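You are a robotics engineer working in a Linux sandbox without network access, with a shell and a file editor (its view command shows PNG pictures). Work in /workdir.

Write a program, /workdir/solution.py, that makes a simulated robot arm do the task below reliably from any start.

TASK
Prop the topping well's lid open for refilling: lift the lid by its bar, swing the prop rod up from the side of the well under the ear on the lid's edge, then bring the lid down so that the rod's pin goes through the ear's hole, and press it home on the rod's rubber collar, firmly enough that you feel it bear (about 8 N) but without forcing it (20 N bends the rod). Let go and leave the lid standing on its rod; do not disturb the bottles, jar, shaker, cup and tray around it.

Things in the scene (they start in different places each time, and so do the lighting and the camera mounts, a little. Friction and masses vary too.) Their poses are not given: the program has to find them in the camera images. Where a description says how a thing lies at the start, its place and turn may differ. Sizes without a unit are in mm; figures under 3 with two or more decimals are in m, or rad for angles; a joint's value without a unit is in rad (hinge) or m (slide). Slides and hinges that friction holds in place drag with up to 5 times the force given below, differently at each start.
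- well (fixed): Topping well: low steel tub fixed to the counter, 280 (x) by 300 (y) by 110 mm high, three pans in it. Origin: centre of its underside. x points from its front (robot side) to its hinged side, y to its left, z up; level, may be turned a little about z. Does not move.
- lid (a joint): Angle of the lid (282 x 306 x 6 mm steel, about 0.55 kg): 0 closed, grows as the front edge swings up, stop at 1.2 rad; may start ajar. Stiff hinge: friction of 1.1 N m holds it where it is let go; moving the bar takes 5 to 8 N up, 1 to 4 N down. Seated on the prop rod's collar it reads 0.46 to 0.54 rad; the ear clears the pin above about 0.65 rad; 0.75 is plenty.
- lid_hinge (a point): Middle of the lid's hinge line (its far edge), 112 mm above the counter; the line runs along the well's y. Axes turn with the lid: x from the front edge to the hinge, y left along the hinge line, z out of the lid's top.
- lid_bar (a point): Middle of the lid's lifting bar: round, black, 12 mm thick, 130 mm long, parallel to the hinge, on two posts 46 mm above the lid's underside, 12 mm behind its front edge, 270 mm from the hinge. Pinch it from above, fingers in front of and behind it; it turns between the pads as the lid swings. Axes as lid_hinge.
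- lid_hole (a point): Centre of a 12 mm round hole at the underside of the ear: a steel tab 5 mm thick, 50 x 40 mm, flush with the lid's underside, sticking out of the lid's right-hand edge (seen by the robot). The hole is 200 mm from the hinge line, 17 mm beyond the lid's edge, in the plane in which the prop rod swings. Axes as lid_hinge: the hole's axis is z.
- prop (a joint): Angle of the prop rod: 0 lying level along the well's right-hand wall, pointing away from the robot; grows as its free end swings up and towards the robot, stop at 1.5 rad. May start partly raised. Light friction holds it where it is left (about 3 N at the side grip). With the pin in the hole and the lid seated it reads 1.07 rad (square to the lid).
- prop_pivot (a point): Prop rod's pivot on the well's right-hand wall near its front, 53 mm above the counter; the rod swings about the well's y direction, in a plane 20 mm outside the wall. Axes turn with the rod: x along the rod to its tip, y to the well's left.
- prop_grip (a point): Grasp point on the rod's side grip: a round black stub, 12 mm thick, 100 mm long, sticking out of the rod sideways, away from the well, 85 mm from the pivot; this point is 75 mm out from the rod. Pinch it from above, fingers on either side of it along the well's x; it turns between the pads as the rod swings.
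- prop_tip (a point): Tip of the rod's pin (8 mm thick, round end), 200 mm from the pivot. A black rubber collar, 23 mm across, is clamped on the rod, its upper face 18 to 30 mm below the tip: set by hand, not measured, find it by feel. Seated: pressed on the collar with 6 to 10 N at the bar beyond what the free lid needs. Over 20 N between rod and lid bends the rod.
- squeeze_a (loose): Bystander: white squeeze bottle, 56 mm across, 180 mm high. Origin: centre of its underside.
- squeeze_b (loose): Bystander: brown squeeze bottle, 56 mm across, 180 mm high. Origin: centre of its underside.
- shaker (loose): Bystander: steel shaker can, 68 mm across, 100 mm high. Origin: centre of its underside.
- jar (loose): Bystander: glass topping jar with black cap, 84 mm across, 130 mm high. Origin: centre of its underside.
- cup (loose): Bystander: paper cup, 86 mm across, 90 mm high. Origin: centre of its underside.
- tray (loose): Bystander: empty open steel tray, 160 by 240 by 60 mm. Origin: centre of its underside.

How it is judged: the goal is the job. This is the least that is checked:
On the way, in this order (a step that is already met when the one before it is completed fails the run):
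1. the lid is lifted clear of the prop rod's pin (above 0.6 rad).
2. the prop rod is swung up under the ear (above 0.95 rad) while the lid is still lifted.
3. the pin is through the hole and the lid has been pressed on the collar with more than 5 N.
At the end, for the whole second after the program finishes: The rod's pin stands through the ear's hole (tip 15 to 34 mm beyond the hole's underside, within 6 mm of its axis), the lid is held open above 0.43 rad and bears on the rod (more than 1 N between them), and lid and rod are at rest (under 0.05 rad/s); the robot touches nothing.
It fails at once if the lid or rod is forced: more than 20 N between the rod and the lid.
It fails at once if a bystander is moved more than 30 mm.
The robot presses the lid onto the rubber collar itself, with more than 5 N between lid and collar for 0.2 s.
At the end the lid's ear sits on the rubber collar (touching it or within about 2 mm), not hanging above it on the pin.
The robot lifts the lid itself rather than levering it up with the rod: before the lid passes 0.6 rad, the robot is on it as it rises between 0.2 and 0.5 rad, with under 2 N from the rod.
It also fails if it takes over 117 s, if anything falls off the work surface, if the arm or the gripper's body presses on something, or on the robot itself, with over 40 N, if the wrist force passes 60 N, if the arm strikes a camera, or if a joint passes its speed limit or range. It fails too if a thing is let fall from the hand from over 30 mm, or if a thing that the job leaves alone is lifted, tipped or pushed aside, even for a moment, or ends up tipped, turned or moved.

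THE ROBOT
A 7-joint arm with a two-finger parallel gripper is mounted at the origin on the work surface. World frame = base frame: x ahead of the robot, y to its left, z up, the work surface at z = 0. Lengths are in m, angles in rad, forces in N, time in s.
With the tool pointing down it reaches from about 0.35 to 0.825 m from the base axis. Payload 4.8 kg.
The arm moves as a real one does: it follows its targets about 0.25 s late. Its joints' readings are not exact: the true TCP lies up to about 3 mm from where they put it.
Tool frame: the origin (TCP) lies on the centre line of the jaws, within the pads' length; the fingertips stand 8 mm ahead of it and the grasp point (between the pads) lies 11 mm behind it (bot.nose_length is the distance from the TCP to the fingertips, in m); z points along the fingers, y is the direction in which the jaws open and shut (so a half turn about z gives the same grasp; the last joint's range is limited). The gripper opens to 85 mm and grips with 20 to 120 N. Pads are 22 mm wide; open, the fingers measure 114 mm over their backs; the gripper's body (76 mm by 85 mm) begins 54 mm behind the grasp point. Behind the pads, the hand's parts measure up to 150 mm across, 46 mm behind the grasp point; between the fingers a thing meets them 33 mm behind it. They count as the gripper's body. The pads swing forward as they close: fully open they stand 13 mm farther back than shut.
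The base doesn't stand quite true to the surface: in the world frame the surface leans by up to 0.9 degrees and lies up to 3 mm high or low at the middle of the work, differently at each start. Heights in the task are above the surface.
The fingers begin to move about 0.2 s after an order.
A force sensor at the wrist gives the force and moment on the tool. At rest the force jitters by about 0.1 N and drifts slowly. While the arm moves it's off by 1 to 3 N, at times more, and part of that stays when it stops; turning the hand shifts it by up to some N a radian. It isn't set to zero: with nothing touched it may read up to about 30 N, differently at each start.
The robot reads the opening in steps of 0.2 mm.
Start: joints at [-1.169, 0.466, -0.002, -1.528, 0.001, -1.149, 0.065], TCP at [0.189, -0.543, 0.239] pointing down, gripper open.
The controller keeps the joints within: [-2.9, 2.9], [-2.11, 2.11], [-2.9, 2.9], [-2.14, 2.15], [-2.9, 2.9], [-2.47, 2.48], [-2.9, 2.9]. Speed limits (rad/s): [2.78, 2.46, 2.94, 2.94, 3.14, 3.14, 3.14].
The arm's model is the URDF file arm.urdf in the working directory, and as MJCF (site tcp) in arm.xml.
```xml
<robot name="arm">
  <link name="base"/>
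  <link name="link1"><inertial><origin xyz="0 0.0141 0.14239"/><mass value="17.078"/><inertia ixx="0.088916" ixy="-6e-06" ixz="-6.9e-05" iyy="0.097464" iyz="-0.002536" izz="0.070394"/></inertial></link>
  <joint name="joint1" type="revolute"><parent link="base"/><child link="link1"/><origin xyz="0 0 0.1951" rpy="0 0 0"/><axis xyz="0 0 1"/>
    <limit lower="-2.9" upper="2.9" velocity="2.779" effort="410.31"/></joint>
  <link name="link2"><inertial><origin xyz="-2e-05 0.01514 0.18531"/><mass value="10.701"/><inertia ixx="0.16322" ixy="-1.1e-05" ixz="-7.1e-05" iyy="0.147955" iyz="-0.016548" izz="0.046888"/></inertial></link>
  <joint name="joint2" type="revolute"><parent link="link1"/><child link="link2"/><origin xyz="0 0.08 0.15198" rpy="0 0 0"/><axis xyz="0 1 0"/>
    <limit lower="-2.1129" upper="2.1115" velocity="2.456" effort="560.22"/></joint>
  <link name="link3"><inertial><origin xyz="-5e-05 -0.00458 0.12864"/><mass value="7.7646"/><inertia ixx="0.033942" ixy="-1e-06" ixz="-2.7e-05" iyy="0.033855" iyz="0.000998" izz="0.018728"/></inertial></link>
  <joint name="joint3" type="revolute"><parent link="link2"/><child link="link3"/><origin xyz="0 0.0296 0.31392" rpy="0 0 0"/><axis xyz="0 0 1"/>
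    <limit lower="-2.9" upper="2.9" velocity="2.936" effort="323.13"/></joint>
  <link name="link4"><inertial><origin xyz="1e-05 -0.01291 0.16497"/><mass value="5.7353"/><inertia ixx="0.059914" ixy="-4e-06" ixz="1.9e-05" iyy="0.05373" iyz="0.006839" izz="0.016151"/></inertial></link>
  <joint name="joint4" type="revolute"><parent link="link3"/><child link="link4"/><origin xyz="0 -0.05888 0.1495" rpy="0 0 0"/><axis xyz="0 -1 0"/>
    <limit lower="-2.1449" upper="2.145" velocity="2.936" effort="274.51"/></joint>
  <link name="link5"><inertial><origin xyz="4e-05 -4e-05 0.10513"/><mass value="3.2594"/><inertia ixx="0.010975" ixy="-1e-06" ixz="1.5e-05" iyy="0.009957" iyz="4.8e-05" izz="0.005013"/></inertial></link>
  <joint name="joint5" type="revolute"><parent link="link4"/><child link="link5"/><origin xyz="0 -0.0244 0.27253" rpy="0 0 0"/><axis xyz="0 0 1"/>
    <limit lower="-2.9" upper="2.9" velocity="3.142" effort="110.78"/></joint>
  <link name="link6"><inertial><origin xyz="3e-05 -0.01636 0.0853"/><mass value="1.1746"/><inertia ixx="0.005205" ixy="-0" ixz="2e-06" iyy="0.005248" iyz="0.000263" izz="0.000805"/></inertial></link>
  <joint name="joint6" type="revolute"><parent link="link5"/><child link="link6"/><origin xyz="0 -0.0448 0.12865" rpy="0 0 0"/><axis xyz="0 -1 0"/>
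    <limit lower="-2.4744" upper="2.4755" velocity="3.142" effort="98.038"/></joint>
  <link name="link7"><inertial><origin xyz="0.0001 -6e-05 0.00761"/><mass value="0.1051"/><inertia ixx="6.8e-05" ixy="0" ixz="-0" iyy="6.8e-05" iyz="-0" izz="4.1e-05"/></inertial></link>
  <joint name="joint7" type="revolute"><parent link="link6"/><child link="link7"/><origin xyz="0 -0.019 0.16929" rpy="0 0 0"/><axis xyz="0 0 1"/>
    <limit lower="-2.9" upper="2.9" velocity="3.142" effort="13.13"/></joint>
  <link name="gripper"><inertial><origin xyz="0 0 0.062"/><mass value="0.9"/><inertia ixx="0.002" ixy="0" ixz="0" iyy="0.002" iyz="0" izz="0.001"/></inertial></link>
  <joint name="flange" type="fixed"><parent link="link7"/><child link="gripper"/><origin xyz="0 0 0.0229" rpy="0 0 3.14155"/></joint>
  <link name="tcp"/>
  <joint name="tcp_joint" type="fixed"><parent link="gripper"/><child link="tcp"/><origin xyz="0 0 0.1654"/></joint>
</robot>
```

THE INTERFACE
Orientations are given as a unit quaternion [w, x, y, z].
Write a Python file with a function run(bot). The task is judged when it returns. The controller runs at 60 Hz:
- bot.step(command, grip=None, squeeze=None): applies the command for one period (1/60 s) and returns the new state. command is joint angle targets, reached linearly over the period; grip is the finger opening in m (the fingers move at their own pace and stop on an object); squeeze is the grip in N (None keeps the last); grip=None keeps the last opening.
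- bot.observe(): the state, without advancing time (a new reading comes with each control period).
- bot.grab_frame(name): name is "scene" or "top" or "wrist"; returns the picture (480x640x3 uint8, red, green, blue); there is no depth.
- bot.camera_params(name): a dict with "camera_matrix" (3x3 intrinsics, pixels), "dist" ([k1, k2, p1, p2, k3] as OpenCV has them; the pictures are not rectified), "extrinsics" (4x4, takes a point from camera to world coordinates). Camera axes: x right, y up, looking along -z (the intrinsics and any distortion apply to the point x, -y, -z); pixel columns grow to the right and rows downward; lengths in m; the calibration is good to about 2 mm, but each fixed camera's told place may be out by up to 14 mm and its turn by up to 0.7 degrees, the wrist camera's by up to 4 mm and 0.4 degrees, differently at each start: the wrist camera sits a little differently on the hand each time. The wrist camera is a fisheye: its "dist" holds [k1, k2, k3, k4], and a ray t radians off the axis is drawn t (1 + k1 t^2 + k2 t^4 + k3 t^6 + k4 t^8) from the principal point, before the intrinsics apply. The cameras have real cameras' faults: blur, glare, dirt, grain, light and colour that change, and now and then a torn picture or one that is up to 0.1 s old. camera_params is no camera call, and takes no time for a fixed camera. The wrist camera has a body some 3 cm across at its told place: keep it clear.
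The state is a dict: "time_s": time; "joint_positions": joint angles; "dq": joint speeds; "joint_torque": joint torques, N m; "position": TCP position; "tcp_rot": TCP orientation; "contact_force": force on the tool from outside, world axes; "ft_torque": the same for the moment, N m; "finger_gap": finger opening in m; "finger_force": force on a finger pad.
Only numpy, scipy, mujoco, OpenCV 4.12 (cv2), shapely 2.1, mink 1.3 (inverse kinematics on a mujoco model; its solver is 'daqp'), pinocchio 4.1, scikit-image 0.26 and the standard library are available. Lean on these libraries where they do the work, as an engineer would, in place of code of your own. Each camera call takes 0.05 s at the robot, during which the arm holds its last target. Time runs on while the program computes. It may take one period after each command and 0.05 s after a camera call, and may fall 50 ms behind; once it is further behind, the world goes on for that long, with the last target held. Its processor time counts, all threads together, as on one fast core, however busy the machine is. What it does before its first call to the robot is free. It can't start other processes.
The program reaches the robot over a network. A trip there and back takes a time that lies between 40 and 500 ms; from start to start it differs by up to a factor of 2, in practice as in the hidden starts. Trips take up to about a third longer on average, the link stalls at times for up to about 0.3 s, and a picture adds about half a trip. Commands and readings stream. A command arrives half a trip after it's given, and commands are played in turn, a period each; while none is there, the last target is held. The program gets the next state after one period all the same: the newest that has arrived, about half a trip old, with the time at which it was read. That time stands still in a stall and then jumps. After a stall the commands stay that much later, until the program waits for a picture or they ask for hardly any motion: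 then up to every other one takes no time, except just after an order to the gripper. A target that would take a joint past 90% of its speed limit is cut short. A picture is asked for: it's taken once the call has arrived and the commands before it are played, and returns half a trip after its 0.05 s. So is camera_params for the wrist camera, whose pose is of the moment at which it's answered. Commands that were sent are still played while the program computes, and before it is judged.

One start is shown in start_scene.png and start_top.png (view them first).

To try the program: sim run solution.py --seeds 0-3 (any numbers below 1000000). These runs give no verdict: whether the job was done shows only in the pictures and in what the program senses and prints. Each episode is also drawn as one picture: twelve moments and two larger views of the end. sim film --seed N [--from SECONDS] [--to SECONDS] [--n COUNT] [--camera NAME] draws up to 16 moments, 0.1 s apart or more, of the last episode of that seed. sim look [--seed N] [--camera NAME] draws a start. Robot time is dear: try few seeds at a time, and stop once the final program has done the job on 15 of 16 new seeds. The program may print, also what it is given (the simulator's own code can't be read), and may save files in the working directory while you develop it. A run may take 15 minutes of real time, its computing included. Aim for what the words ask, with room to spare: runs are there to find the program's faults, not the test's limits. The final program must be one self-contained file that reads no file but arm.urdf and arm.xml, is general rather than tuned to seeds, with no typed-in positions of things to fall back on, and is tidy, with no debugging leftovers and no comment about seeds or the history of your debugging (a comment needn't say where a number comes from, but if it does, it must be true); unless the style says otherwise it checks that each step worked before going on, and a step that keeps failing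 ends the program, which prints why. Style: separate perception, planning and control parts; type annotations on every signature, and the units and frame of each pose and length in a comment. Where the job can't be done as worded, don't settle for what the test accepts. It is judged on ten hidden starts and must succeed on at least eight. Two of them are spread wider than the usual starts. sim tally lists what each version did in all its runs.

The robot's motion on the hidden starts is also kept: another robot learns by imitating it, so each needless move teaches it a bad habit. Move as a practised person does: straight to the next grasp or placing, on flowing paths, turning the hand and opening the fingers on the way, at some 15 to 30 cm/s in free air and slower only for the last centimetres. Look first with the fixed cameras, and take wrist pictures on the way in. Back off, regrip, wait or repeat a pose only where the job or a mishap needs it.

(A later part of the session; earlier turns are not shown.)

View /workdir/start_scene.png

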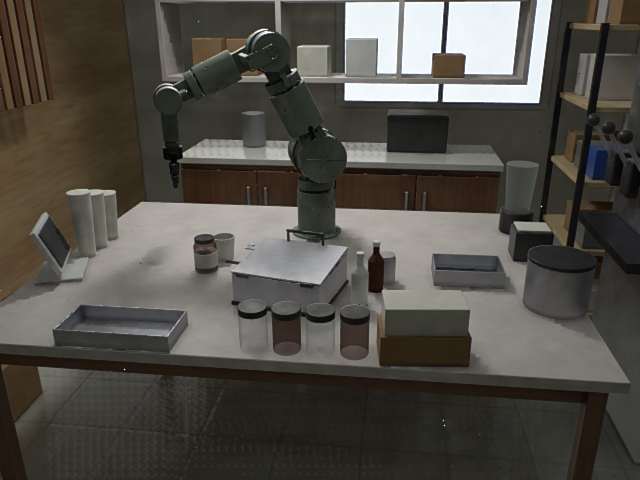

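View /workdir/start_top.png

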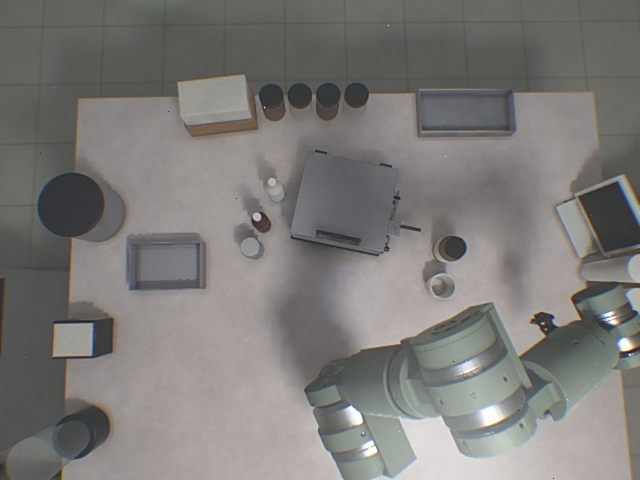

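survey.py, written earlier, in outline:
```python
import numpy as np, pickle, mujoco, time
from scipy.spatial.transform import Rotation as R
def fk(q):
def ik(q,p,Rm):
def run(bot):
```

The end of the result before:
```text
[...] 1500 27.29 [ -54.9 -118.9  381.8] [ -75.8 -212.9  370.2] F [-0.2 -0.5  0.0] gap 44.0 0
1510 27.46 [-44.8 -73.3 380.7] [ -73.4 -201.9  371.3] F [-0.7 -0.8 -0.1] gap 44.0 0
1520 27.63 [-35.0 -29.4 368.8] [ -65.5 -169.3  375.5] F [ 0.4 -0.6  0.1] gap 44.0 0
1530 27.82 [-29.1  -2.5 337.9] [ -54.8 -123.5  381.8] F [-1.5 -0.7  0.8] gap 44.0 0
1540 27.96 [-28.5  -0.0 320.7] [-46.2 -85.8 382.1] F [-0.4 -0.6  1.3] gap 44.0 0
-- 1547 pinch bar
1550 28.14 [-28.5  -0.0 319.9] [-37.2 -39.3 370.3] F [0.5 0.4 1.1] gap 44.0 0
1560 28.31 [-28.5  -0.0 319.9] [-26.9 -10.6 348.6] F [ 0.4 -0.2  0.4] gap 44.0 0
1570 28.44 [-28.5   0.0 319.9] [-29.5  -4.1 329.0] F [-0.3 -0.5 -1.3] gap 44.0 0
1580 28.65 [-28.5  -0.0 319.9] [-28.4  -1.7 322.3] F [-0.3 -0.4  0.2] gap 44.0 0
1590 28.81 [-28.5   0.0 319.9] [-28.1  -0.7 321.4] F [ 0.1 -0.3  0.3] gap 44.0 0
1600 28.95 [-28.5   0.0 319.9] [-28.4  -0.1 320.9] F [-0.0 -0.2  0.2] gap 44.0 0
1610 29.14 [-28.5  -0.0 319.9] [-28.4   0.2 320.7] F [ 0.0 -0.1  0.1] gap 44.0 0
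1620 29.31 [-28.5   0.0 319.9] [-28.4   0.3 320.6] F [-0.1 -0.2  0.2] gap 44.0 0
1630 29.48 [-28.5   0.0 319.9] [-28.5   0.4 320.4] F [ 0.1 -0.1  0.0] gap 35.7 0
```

```bash
cd /workdir; cat > t8.py <<'E'
import pickle,glob,numpy as np,mujoco
from survey import m,d as md
np.set_printoptions(precision=1,suppress=True,linewidth=220,floatmode='fixed')
d=pickle.load(open(glob.glob('d/r344499_17872*')[0],'rb'));L=d['log'];f0=L[0][2]['contact_force'];t0=L[0][2]['ft_torque']
for i in list(range(290,740,8))+list(range(960,1100,10))+list(range(1230,1480,8)):
    s=L[i][2];q=s['joint_positions'];md.qpos[:]=q;md.qvel[:]=0;mujoco.mj_forward(m,md)
    J=np.zeros((6,7));mujoco.mj_jacSite(m,md,J[:3],J[3:],0)
    ext=J.T@np.r_[s['contact_force']-f0,s['ft_torque']-t0]
    k=[0,1,3,4,5]
    print(i,'err',((L[i-33][0]-q)*1e3)[k],'dq',(s['dq']*1e2)[k],'tau',(s['joint_torque']-md.qfrc_bias)[k],'ext',ext[k])
E
python t8.py
```

```text
290 err [ 1.6 -5.8 -4.5  0.6  1.4] dq [  5.3  22.5 -18.1  -0.1  34.1] tau [ 13.3 -21.7 -13.9  -6.7   5.6] ext [-0.1  0.8 -1.5  0.1 -0.7]
298 err [ 0.6  1.5 -8.6  0.6 16.1] dq [ 0.8  7.8 -7.2  0.1 16.7] tau [ 17.2 -32.3 -17.3  -6.3   5.5] ext [ 0.2  0.2 -0.1  0.1  0.0]
306 err [ 0.4  2.8 -5.0  0.6  8.7] dq [-0.0  0.1 -2.7  0.2  6.3] tau [ 19.6   1.9 -20.9  -5.8   5.7] ext [ 0.1 -0.0 -0.1  0.0 -0.1]
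314 err [ 0.4  2.8 -2.3  0.6  3.2] dq [-0.1  0.1 -1.4 -0.2  2.4] tau [ 19.9  11.5 -21.7  -5.3   5.7] ext [ 0.0 -0.1 -0.0 -0.0 -0.1]
322 err [ 0.4  2.8 -1.1  0.6  1.3] dq [-0.0  0.0 -0.6 -0.1  0.8] tau [ 20.6  21.7 -21.7  -4.8   5.7] ext [-0.2 -0.0 -0.1 -0.1 -0.0]
330 err [ 0.4  2.8 -0.5  0.6  0.5] dq [ 0.2  0.1 -0.4  0.1  0.3] tau [ 21.6  33.2 -21.9  -4.3   5.8] ext [-0.0 -0.0 -0.1 -0.1 -0.1]
338 err [ 0.4  2.6 -0.3  0.6  0.2] dq [ 0.1  0.6 -0.1  0.1  0.3] tau [ 22.6  38.7 -22.1  -3.8   5.8] ext [-0.0 -0.0 -0.1 -0.1 -0.1]
346 err [ 0.4  1.4 -0.2  0.6  0.1] dq [ 0.0  1.2 -0.2 -0.1  0.1] tau [ 23.6  32.8 -22.0  -3.4   5.8] ext [-0.0  0.0 -0.1 -0.1 -0.1]
354 err [ 0.4 -0.2 -0.0  0.6  0.0] dq [0.1 0.4 0.1 0.1 0.0] tau [ 25.0  28.2 -22.0  -2.8   5.8] ext [-0.1 -0.0  0.0 -0.1  0.0]
362 err [ 0.3 -0.3 -0.0  0.6  0.0] dq [ 0.5  0.1 -0.1  0.0  0.1] tau [ 23.6  29.8 -22.0  -2.3   5.8] ext [-0.2 -0.0 -0.1 -0.1 -0.1]
370 err [-0.1 -0.3 -0.0  0.6  0.0] dq [ 0.7 -0.1 -0.1  0.2 -0.3] tau [ 20.2  29.8 -22.0  -2.0   5.8] ext [-0.2 -0.1  0.0 -0.1 -0.0]
378 err [-0.6 -0.3 -0.0  0.6  0.0] dq [-0.0  0.2  0.1  0.2  0.0] tau [ 20.5  29.8 -22.1  -1.4   5.8] ext [-0.1 -0.1 -0.1 -0.1 -0.1]
386 err [-0.6 -0.3  0.0  0.6  0.1] dq [ 0.1  0.1 -0.4 -0.2  0.1] tau [ 20.6  29.8 -22.2  -0.8   5.8] ext [ 0.3  1.2 -3.8  0.7 -2.9]
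394 err [-0.6 -0.3  0.0  0.6  0.1] dq [0.0 0.1 0.1 0.2 0.1] tau [ 20.6  29.8 -22.2  -0.5   5.9] ext [ 0.4  1.1 -3.5  0.7 -2.6]
402 err [-0.6 -0.3  0.0  0.6  0.1] dq [ 0.0 -0.1  0.0 -0.1 -0.2] tau [ 20.6  29.8 -22.2  -0.5   5.9] ext [ 0.3  1.1 -3.6  0.7 -2.7]
410 err [-0.6 -0.3  0.0  0.6  0.1] dq [-0.0 -0.2 -0.2  0.1 -0.1] tau [ 20.6  29.8 -22.2  -0.5   5.9] ext [ 0.3  1.1 -3.6  0.6 -2.7]
418 err [-0.6 -0.3  0.0  0.6  0.1] dq [ 0.1  0.0 -0.0  0.1 -0.2] tau [ 20.6  29.8 -22.2  -0.5   5.9] ext [ 0.4  1.0 -3.6  0.7 -2.7]
426 err [-0.6 -0.3  0.0  0.6  0.1] dq [ 0.1  0.1 -0.1 -0.1  0.0] tau [ 20.6  29.8 -22.2  -0.5   5.9] ext [ 0.3  1.1 -3.6  0.6 -2.7]
434 err [-0.6 -0.3  0.0  0.6  0.1] dq [ 0.2 -0.2 -0.0 -0.1 -0.0] tau [ 20.6  29.8 -22.2  -0.5   5.9] ext [ 0.3  1.1 -3.5  0.6 -2.7]
442 err [-0.6 -0.3  0.0  0.6  0.1] dq [ 0.1 -0.0  0.0  0.0 -0.0] tau [ 20.6  29.8 -22.2  -0.5   5.9] ext [ 0.4  1.1 -3.6  0.7 -2.7]
450 err [-0.6 -0.3  0.0  0.6  0.1] dq [ 0.1 -0.1 -0.0 -0.1  0.1] tau [ 20.6  29.8 -22.2  -0.5   5.9] ext [ 0.5  1.1 -3.6  0.7 -2.7]
458 err [-0.6 -0.3  0.0  0.6  0.1] dq [-0.0 -0.1  0.0 -0.2 -0.0] tau [ 20.6  29.3 -21.9  -0.5   5.8] ext [ 0.4  1.2 -3.7  0.7 -2.7]
466 err [-0.6 -0.3  0.0  0.6  0.1] dq [ 0.0  0.0  0.1  0.3 -0.1] tau [ 19.6  13.8 -14.5  -0.5   2.1] ext [ 0.4  1.1 -3.6  0.7 -2.7]
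474 err [-0.6 -0.6  0.2  0.6  0.4] dq [ 0.1 -0.1  0.8 -0.1 -2.4] tau [ 15.7 -35.0  12.6  -0.3  -9.5] ext [ 0.3 -1.8  7.5 -0.3  6.1]
482 err [-0.9 -2.0 -1.4  0.7  3.1] dq [ -0.1  -4.5  10.1  -0.0 -16.9] tau [  9.2 -59.3  18.5  -0.3 -16.1] ext [-2.1 -4.2 17.7 -3.3 14.2]
490 err [-1.8 -3.6 -2.1  0.9  3.8] dq [ -0.1  -7.8  12.1  -0.2 -20.0] tau [  1.8 -42.8  17.8  -0.3 -13.6] ext [-9.2 -1.2 12.2 -9.1 11.0]
498 err [-3.1 -5.1  1.3  1.5 -1.2] dq [  0.2  -7.8  13.4  -2.0 -20.5] tau [ -5.8 -29.9  19.8   1.1 -12.9] ext [-15.0   0.5  10.1 -14.2   9.9]
506 err [-4.1 -4.2 -0.6  1.9  1.5] dq [ -1.0  -5.2  14.5   0.0 -20.0] tau [ -7.9 -30.6  22.4   1.1 -12.8] ext [-15.5   1.7   9.0 -14.7   9.7]
514 err [-4.3 -5.9  1.5  1.9 -1.3] dq [ -1.3  -4.0  16.4  -0.1 -21.4] tau [ -7.9 -34.3  23.8   1.1 -12.2] ext [-15.1   2.5   8.5 -14.2   9.8]
522 err [ -5.0  -8.6  10.4   1.9 -12.1] dq [ -1.2  -3.5  16.7  -0.1 -21.2] tau [ -8.1 -34.9  24.6   1.1 -11.9] ext [-15.1   3.2   6.8 -14.1   8.6]
530 err [-4.5 -7.7  3.6  1.9 -3.1] dq [ -1.6  -2.2  18.7   0.3 -21.5] tau [ -9.1 -33.7  26.8   1.1 -11.1] ext [-13.9   4.6   5.3 -13.1   8.2]
538 err [-4.4 -7.9  0.6  1.9  0.8] dq [ -1.4  -0.8  19.4  -0.1 -21.1] tau [-10.2 -33.3  28.6   1.2 -10.1] ext [-12.8   5.4   2.6 -12.0   6.2]
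546 err [-4.7 -8.4  2.4  1.8 -0.3] dq [ -1.5  -0.1  19.9  -0.3 -20.1] tau [-10.8 -31.3  30.4   1.2  -9.0] ext [-11.8   5.7   0.1 -11.0   4.0]
554 err [-4.6 -7.8  0.7  1.8  1.7] dq [ -1.7  -0.1  21.3  -0.2 -19.2] tau [-10.8 -13.3  31.9   1.2  -8.8] ext [-12.0   6.9  -0.4 -11.1   4.4]
562 err [-5.0 -5.7  6.0  1.9 -3.7] dq [ -2.1  -0.2  22.0  -0.2 -18.2] tau [-10.1   9.6  32.1   1.2  -9.4] ext [-13.3   7.7  -0.2 -12.2   5.2]
570 err [-5.3 -2.1 11.4  1.9 -9.8] dq [ -2.0   0.6  23.0  -0.2 -18.0] tau [ -9.1  35.6  31.5   1.2 -10.8] ext [-13.9   9.0   2.3 -13.0   8.7]
578 err [-4.5 -1.7  3.5  1.9 -4.0] dq [ -2.0   4.8  23.4  -0.3 -19.3] tau [ -8.9  33.3  31.9   1.2 -11.2] ext [-13.3  10.5   0.4 -12.4   7.9]
586 err [-5.2 -0.6 11.7  1.9 -9.6] dq [ -1.8   6.2  23.8  -0.1 -19.3] tau [ -9.7  27.2  33.5   1.2 -10.1] ext [-13.2  10.6  -1.6 -11.9   6.0]
594 err [-4.5 -3.9  1.9  1.8 -0.5] dq [ -2.0   7.0  25.2  -0.3 -19.1] tau [-10.2  26.9  35.6   1.2  -8.1] ext [-12.4   9.9  -4.2 -11.2   2.9]
602 err [-4.3 -4.8 -0.3  1.9  1.7] dq [ -2.1   7.5  26.1   0.1 -18.7] tau [-10.1  29.5  36.5   1.2  -7.1] ext [-12.7   9.8  -4.8 -11.3   2.1]
610 err [-4.7 -3.5  4.3  1.9 -1.0] dq [ -2.0   8.2  25.7   0.1 -18.2] tau [-9.6 27.4 34.8  1.2 -5.9] ext [-12.0   9.0  -6.0 -10.8   0.1]
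618 err [-5.0 -2.4  8.6  1.9 -3.0] dq [ -1.3   7.1  19.7  -0.1 -12.9] tau [-8.7 17.1 27.8  1.2 -3.6] ext [-12.6   7.1  -8.9 -11.0  -4.4]
626 err [-5.6  0.0 16.2  1.9 -7.0] dq [-0.9  3.5  9.8  0.0 -6.9] tau [-8.9 13.1 25.1  1.2 -2.0] ext [-12.3   5.6  -8.8 -10.8  -5.6]
634 err [-5.7  0.6 17.1  1.9 -7.5] dq [-0.3  0.9  3.7  0.0 -1.9] tau [-9.1 20.4 28.0  1.2 -2.7] ext [-13.1   6.7  -8.6 -11.4  -4.5]
642 err [-5.4  0.2 14.6  1.9 -6.5] dq [-0.1  0.1  1.2  0.1 -0.3] tau [-8.9 25.1 29.4  1.2 -3.9] ext [-13.5   7.8  -7.9 -11.7  -2.9]
650 err [-5.3 -0.0 13.3  1.9 -5.9] dq [ 0.0  0.2  0.6  0.1 -0.2] tau [-8.8 24.8 30.1  1.2 -4.3] ext [-13.7   8.7  -7.7 -11.8  -2.0]
658 err [-5.3 -0.2 13.0  1.9 -5.6] dq [-0.1  0.1  0.1  0.1  0.1] tau [-9.0 24.4 30.3  1.2 -4.3] ext [-13.5   8.8  -7.8 -11.7  -2.0]
666 err [-5.3 -0.3 12.8  1.9 -5.5] dq [ 0.0 -0.1 -0.0 -0.3  0.2] tau [-8.9 24.6 30.4  1.2 -4.3] ext [-13.3   8.7  -7.7 -11.6  -2.0]
674 err [-5.3 -0.3 12.8  1.9 -5.5] dq [ 0.2 -0.2  0.2  0.2  0.1] tau [-8.9 24.7 30.4  1.2 -4.3] ext [-13.6   8.8  -7.8 -11.8  -2.0]
682 err [-5.3 -0.3 12.8  1.9 -5.5] dq [ 0.2 -0.1  0.0 -0.2 -0.1] tau [-8.9 24.7 30.4  1.2 -4.3] ext [-13.5   8.9  -7.9 -11.7  -2.0]
690 err [-5.3 -0.3 12.7  1.9 -5.5] dq [ 0.1 -0.1  0.2 -0.1 -0.1] tau [-8.9 24.7 30.4  1.2 -4.3] ext [-13.5   8.9  -7.8 -11.7  -2.0]
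698 err [-5.5 -0.2 11.4  1.5 -5.6] dq [-0.1 -0.3  2.2 -0.2 -0.0] tau [-11.1  24.6  25.0   1.4  -4.9] ext [ 0.5 -0.2  0.1  0.3 -0.1]
706 err [-5.5 -0.2  8.6  1.5 -5.1] dq [ 0.4 -0.1  3.7 -0.0 -3.2] tau [-22.8  24.1  25.3   2.3  -6.2] ext [-0.1  0.1 -0.0 -0.1  0.0]
714 err [-4.4 -0.2  3.8  1.5 -2.5] dq [-1.6 -0.2  2.8  0.0 -1.0] tau [-23.9  23.3  21.2   3.5  -5.7] ext [-0.4 -0.3  0.1 -0.3 -0.1]
722 err [-1.2 -0.2  1.3  1.5 -1.1] dq [-1.1  0.0  0.5 -0.0 -0.4] tau [-20.5  22.2  22.7   5.4  -5.7] ext [-0.0  0.0 -0.1 -0.0 -0.1]
730 err [-0.3 -0.2  0.8  1.5 -0.6] dq [-0.3  0.0  0.4 -0.0 -0.4] tau [-21.1  21.4  22.8   6.6  -5.7] ext [-0.0  0.0  0.0 -0.0  0.0]
738 err [-0.0 -0.2  0.3  1.5 -0.3] dq [-0.1  0.2  0.4 -0.2 -0.2] tau [-21.6  20.6  22.7   8.0  -5.7] ext [-0.1 -0.2  0.1 -0.1 -0.0]
960 err [ 0.2 -9.1  0.7 -1.0  1.5] dq [ 0.1 14.4 -3.4  0.1 17.1] tau [ 21.5 -55.2 -17.8   7.0   5.6] ext [ 0.0  0.5 -0.3  0.0 -0.0]
970 err [ 0.1  1.7 -1.3 -0.8  7.5] dq [ 0.4  0.2 -0.4  0.1  6.0] tau [ 21.2 -15.0 -21.4   6.3   5.6] ext [ 0.3 -0.1  0.1  0.1  0.0]
980 err [-0.0  2.0 -1.0 -0.8  2.8] dq [-0.1  0.3 -0.6  0.0  2.2] tau [ 20.9 -11.3 -22.3   5.6   5.7] ext [-0.2 -0.2  0.1 -0.1  0.0]
990 err [-0.0  2.0 -0.2 -0.8  0.5] dq [ 0.1  0.1  0.0 -0.2  0.4] tau [ 20.8  -0.6 -21.7   4.6   5.8] ext [-0.2 -0.1  0.1 -0.1  0.0]
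1000 err [-0.0  2.0 -0.1 -0.8  0.2] dq [ 0.1 -0.1 -0.1 -0.0  0.3] tau [ 20.7   6.3 -21.9   4.0   5.8] ext [-0.1 -0.2  0.0 -0.1 -0.0]
1010 err [-0.0  2.0 -0.0 -0.8  0.0] dq [ 0.1 -0.1 -0.1 -0.0  0.1] tau [ 20.6  19.2 -21.9   3.0   5.8] ext [-0.2 -0.2  0.0 -0.1 -0.0]
1020 err [-0.0  2.0 -0.0 -0.8  0.0] dq [0.0 0.0 0.0 0.1 0.0] tau [ 20.4  29.2 -21.9   2.2   5.8] ext [-0.1 -0.2 -0.0 -0.1 -0.1]
1030 err [-0.0  2.0 -0.0 -0.8 -0.0] dq [ 0.2  0.2 -0.1 -0.0 -0.2] tau [ 20.3  40.2 -21.9   1.3   5.8] ext [-0.0 -0.1 -0.0 -0.1 -0.1]
1040 err [-0.0  1.1 -0.0 -0.8  0.0] dq [-0.1  1.1 -0.2 -0.1  0.3] tau [ 20.2  34.7 -22.0   0.6   5.8] ext [-0.2 -0.2  0.1 -0.1 -0.0]
1050 err [-0.0 -0.3 -0.0 -0.8 -0.0] dq [-0.1  0.1  0.2 -0.1 -0.1] tau [ 20.0  30.2 -22.0  -0.4   5.8] ext [-0.2 -0.1  0.0 -0.1 -0.0]
1060 err [-0.1 -0.4 -0.1 -0.8 -0.7] dq [-0.3  0.3  1.0  0.2  0.0] tau [ 19.8  31.3 -22.0  -1.2   4.6] ext [ 1.1 -2.8  2.1  0.4  0.6]
1070 err [-0.1 -0.3 -0.0 -0.8 -0.7] dq [-0.1  0.2 -0.0  0.1 -0.1] tau [ 19.6  31.3 -22.1  -2.1   4.1] ext [ 1.1 -2.5  1.6  0.5  0.3]
1080 err [-0.1 -0.3 -0.0 -0.8 -0.7] dq [-0.1 -0.0  0.1  0.2  0.1] tau [ 19.4  31.3 -22.2  -2.9   3.6] ext [ 1.1 -2.6  1.6  0.5  0.3]
1090 err [-0.1 -0.3 -0.0 -0.8 -0.7] dq [-0.1 -0.0 -0.0  0.0  0.1] tau [ 19.2  31.3 -22.4  -3.7   2.9] ext [ 1.0 -2.6  1.6  0.5  0.3]
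1230 err [-5.2 -6.0 -0.8  1.0 -8.4] dq [ -1.8 -10.9  -8.3   0.1  -2.2] tau [-13.7 -33.2 -28.6  -3.0 -10.9] ext [-8.2  1.4  7.6 -6.1  7.8]
1238 err [-5.0 -3.9  0.6  1.0 -7.6] dq [-1.2 -6.6 -5.6 -0.2 -0.9] tau [-12.4 -18.5 -23.6  -3.0 -10.2] ext [-8.8  3.3  5.5 -6.3  6.9]
1246 err [-5.9 -8.0 -3.3  1.0 -7.8] dq [-0.6 -4.3 -3.7 -0.0 -0.3] tau [-12.2 -18.3 -22.7  -3.0 -10.1] ext [-9.0  3.5  5.3 -6.5  6.8]
1254 err [-5.4 -6.2 -1.5  1.0 -7.7] dq [-0.2 -0.5 -0.4 -0.0  0.1] tau [-13.1 -31.0 -25.6  -3.0 -10.6] ext [-8.4  1.6  7.1 -6.3  7.5]
1262 err [-5.4 -6.0 -1.3  1.0 -7.7] dq [-0.1 -0.2 -0.0 -0.2  0.2] tau [-13.6 -34.9 -27.5  -3.0 -10.8] ext [-8.1  0.1  8.7 -6.3  8.2]
1270 err [-5.3 -5.8 -1.2  1.0 -7.7] dq [ 0.1 -0.0 -0.0 -0.0  0.2] tau [-13.6 -34.5 -27.7  -3.0 -10.8] ext [-8.3  0.1  8.7 -6.4  8.2]
1278 err [-5.3 -5.7 -1.1  1.0 -7.7] dq [-0.1 -0.0 -0.0 -0.2 -0.1] tau [-13.6 -34.2 -27.6  -3.0 -10.8] ext [-8.2 -0.0  8.9 -6.3  8.3]
1286 err [-5.3 -5.7 -1.0  1.0 -7.7] dq [ 0.0 -0.2 -0.2  0.2  0.1] tau [-13.6 -34.5 -27.7  -3.0 -10.8] ext [-8.3 -0.0  8.9 -6.4  8.3]
1294 err [-5.3 -5.7 -1.0  1.0 -7.7] dq [ 0.1 -0.1  0.1  0.1 -0.0] tau [-13.6 -34.5 -27.7  -3.0 -10.8] ext [-8.2 -0.1  8.9 -6.3  8.3]
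1302 err [-5.3 -5.7 -1.0  1.0 -7.7] dq [-0.0 -0.1 -0.1 -0.2 -0.3] tau [-13.6 -34.5 -27.7  -3.0 -10.8] ext [-8.3  0.1  8.7 -6.3  8.2]
1310 err [-5.5 -5.6 -0.8  0.8 -6.1] dq [ 0.0  0.3 -0.0  0.2 -8.6] tau [-13.6 -34.5 -26.0  -3.0  -6.4] ext [ 0.6 -0.2  0.3  0.3  0.2]
1318 err [-5.4 -5.5  0.5  0.8 -3.0] dq [ 0.2 -0.7 -1.0  0.1 -0.7] tau [-22.1 -41.5 -20.5  -2.7  -5.8] ext [ 0.1 -0.1  0.1  0.0  0.0]
1326 err [-4.2 -3.3  0.8  0.8 -1.7] dq [-1.7 -2.3  0.0  0.1 -0.6] tau [-23.1 -34.1 -21.1  -2.0  -5.6] ext [ 0.2 -0.0  0.1  0.0  0.1]
1334 err [-1.6 -0.2  0.8  0.8 -0.8] dq [-1.3 -1.4  0.2 -0.1 -0.3] tau [-20.2 -24.5 -21.1  -1.2  -5.7] ext [-0.1 -0.3  0.1 -0.1 -0.0]
1342 err [-0.5  0.5  0.8  0.8 -0.5] dq [-0.7 -0.1  0.1 -0.0 -0.2] tau [-20.5 -26.8 -21.1  -0.6  -5.7] ext [-0.1 -0.3  0.3 -0.1  0.1]
1350 err [-0.1  0.5  0.8  0.8 -0.3] dq [-0.3 -0.1  0.2 -0.2 -0.1] tau [-20.9 -27.2 -21.1  -0.1  -5.7] ext [-0.1 -0.1  0.1 -0.1  0.1]
1358 err [ 0.0  0.5  0.8  0.8 -0.1] dq [-0.1  0.2 -0.1 -0.1 -0.1] tau [-21.1 -27.2 -21.1   0.7  -5.6] ext [-0.1  0.1 -0.2 -0.0 -0.1]
1366 err [ 0.0  0.5  0.8  0.8 -0.1] dq [-0.0 -0.1  0.0 -0.0 -0.2] tau [-21.3 -27.2 -21.1   1.4  -5.7] ext [ 0.1 -0.1  0.0 -0.0  0.0]
1374 err [ 0.0  0.4  0.8  0.8 -0.0] dq [ 0.1  0.1  0.1 -0.0  0.1] tau [-21.3 -27.3 -21.0   2.1  -5.7] ext [-0.1 -0.2  0.1 -0.1 -0.0]
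1382 err [0.0 0.5 0.8 0.8 0.8] dq [-0.0  0.0  0.0  0.1 -2.3] tau [-21.3 -41.8 -17.3   2.8  -6.0] ext [-0.1  0.1  0.0 -0.1  0.1]
1390 err [ 0.0  4.2  0.9  0.8 11.7] dq [  0.1  -7.2   0.1  -0.1 -16.6] tau [-21.0 -93.3  12.5   3.4  -7.1] ext [-0.2 -0.3  0.6 -0.2  0.3]
1398 err [ 0.0 17.7 -2.2  0.8 39.0] dq [ -0.1 -21.9  12.2   0.0 -36.7] tau [ -18.6 -115.8   43.6    3.7   -7.2] ext [-0.5  0.3 -0.5 -0.2 -0.2]
1406 err [  0.1  31.1 -15.3   0.7  61.3] dq [ -0.1 -32.6  23.1  -0.1 -49.2] tau [-11.0 -56.4  31.6   3.6  -7.0] ext [ 0.4  0.4 -0.6  0.2 -0.3]
1414 err [  0.9  28.4 -17.5   0.6  54.8] dq [ -0.1 -31.2  27.2   0.0 -56.6] tau [  3.5 -26.0  34.9   3.4  -7.4] ext [ 0.0  0.9 -0.7  0.1 -0.1]
1422 err [ 3.0 13.8 -7.1  0.5 28.7] dq [  0.1 -28.3  32.3   0.2 -60.4] tau [ 21.7 -23.8  36.8   3.3  -7.3] ext [0.1 0.1 0.1 0.1 0.2]
1430 err [  3.5  16.9 -17.0   0.4  41.2] dq [  4.7 -24.2  39.0   0.0 -63.0] tau [ 28.2 -22.7  36.9   3.2  -7.3] ext [ 0.2  0.3 -0.7  0.1 -0.3]
1438 err [  0.3  15.7 -21.7   0.3  43.7] dq [  8.6 -20.0  41.4   0.2 -59.7] tau [ 28.9 -14.7  32.0   3.1  -6.7] ext [-0.2 -0.3  0.6 -0.2  0.3]
1446 err [1.9 5.3 0.4 0.3 8.7] dq [ 11.1 -16.3  36.8   0.0 -49.4] tau [25.7 -3.6 21.4  3.1 -6.0] ext [-0.0 -0.7  0.4 -0.1 -0.1]
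1454 err [  6.4   1.5  17.1   0.2 -15.7] dq [  9.6  -9.7  22.5  -0.1 -29.9] tau [15.5  5.8 12.5  3.1 -5.5] ext [ 0.2 -0.2  0.2  0.1  0.1]
1462 err [  6.5   1.4  11.4   0.2 -10.1] dq [ 4.9 -0.2  7.7  0.1 -8.7] tau [16.4  0.8 18.9  3.3 -5.5] ext [-0.1  0.2  0.1 -0.1  0.2]
1470 err [ 0.4  0.8  0.8  0.2 -0.3] dq [ 0.3  0.1  0.4 -0.0 -0.3] tau [20.8 17.9 22.7  4.0 -5.7] ext [-0.3 -0.2 -0.0 -0.2 -0.1]
1478 err [ 0.2  0.8  0.4  0.2 -0.1] dq [-0.0 -0.3  0.1 -0.0 -0.2] tau [21.0 21.3 22.8  4.2 -5.7] ext [-0.1 -0.4  0.2 -0.2 -0.0]
```

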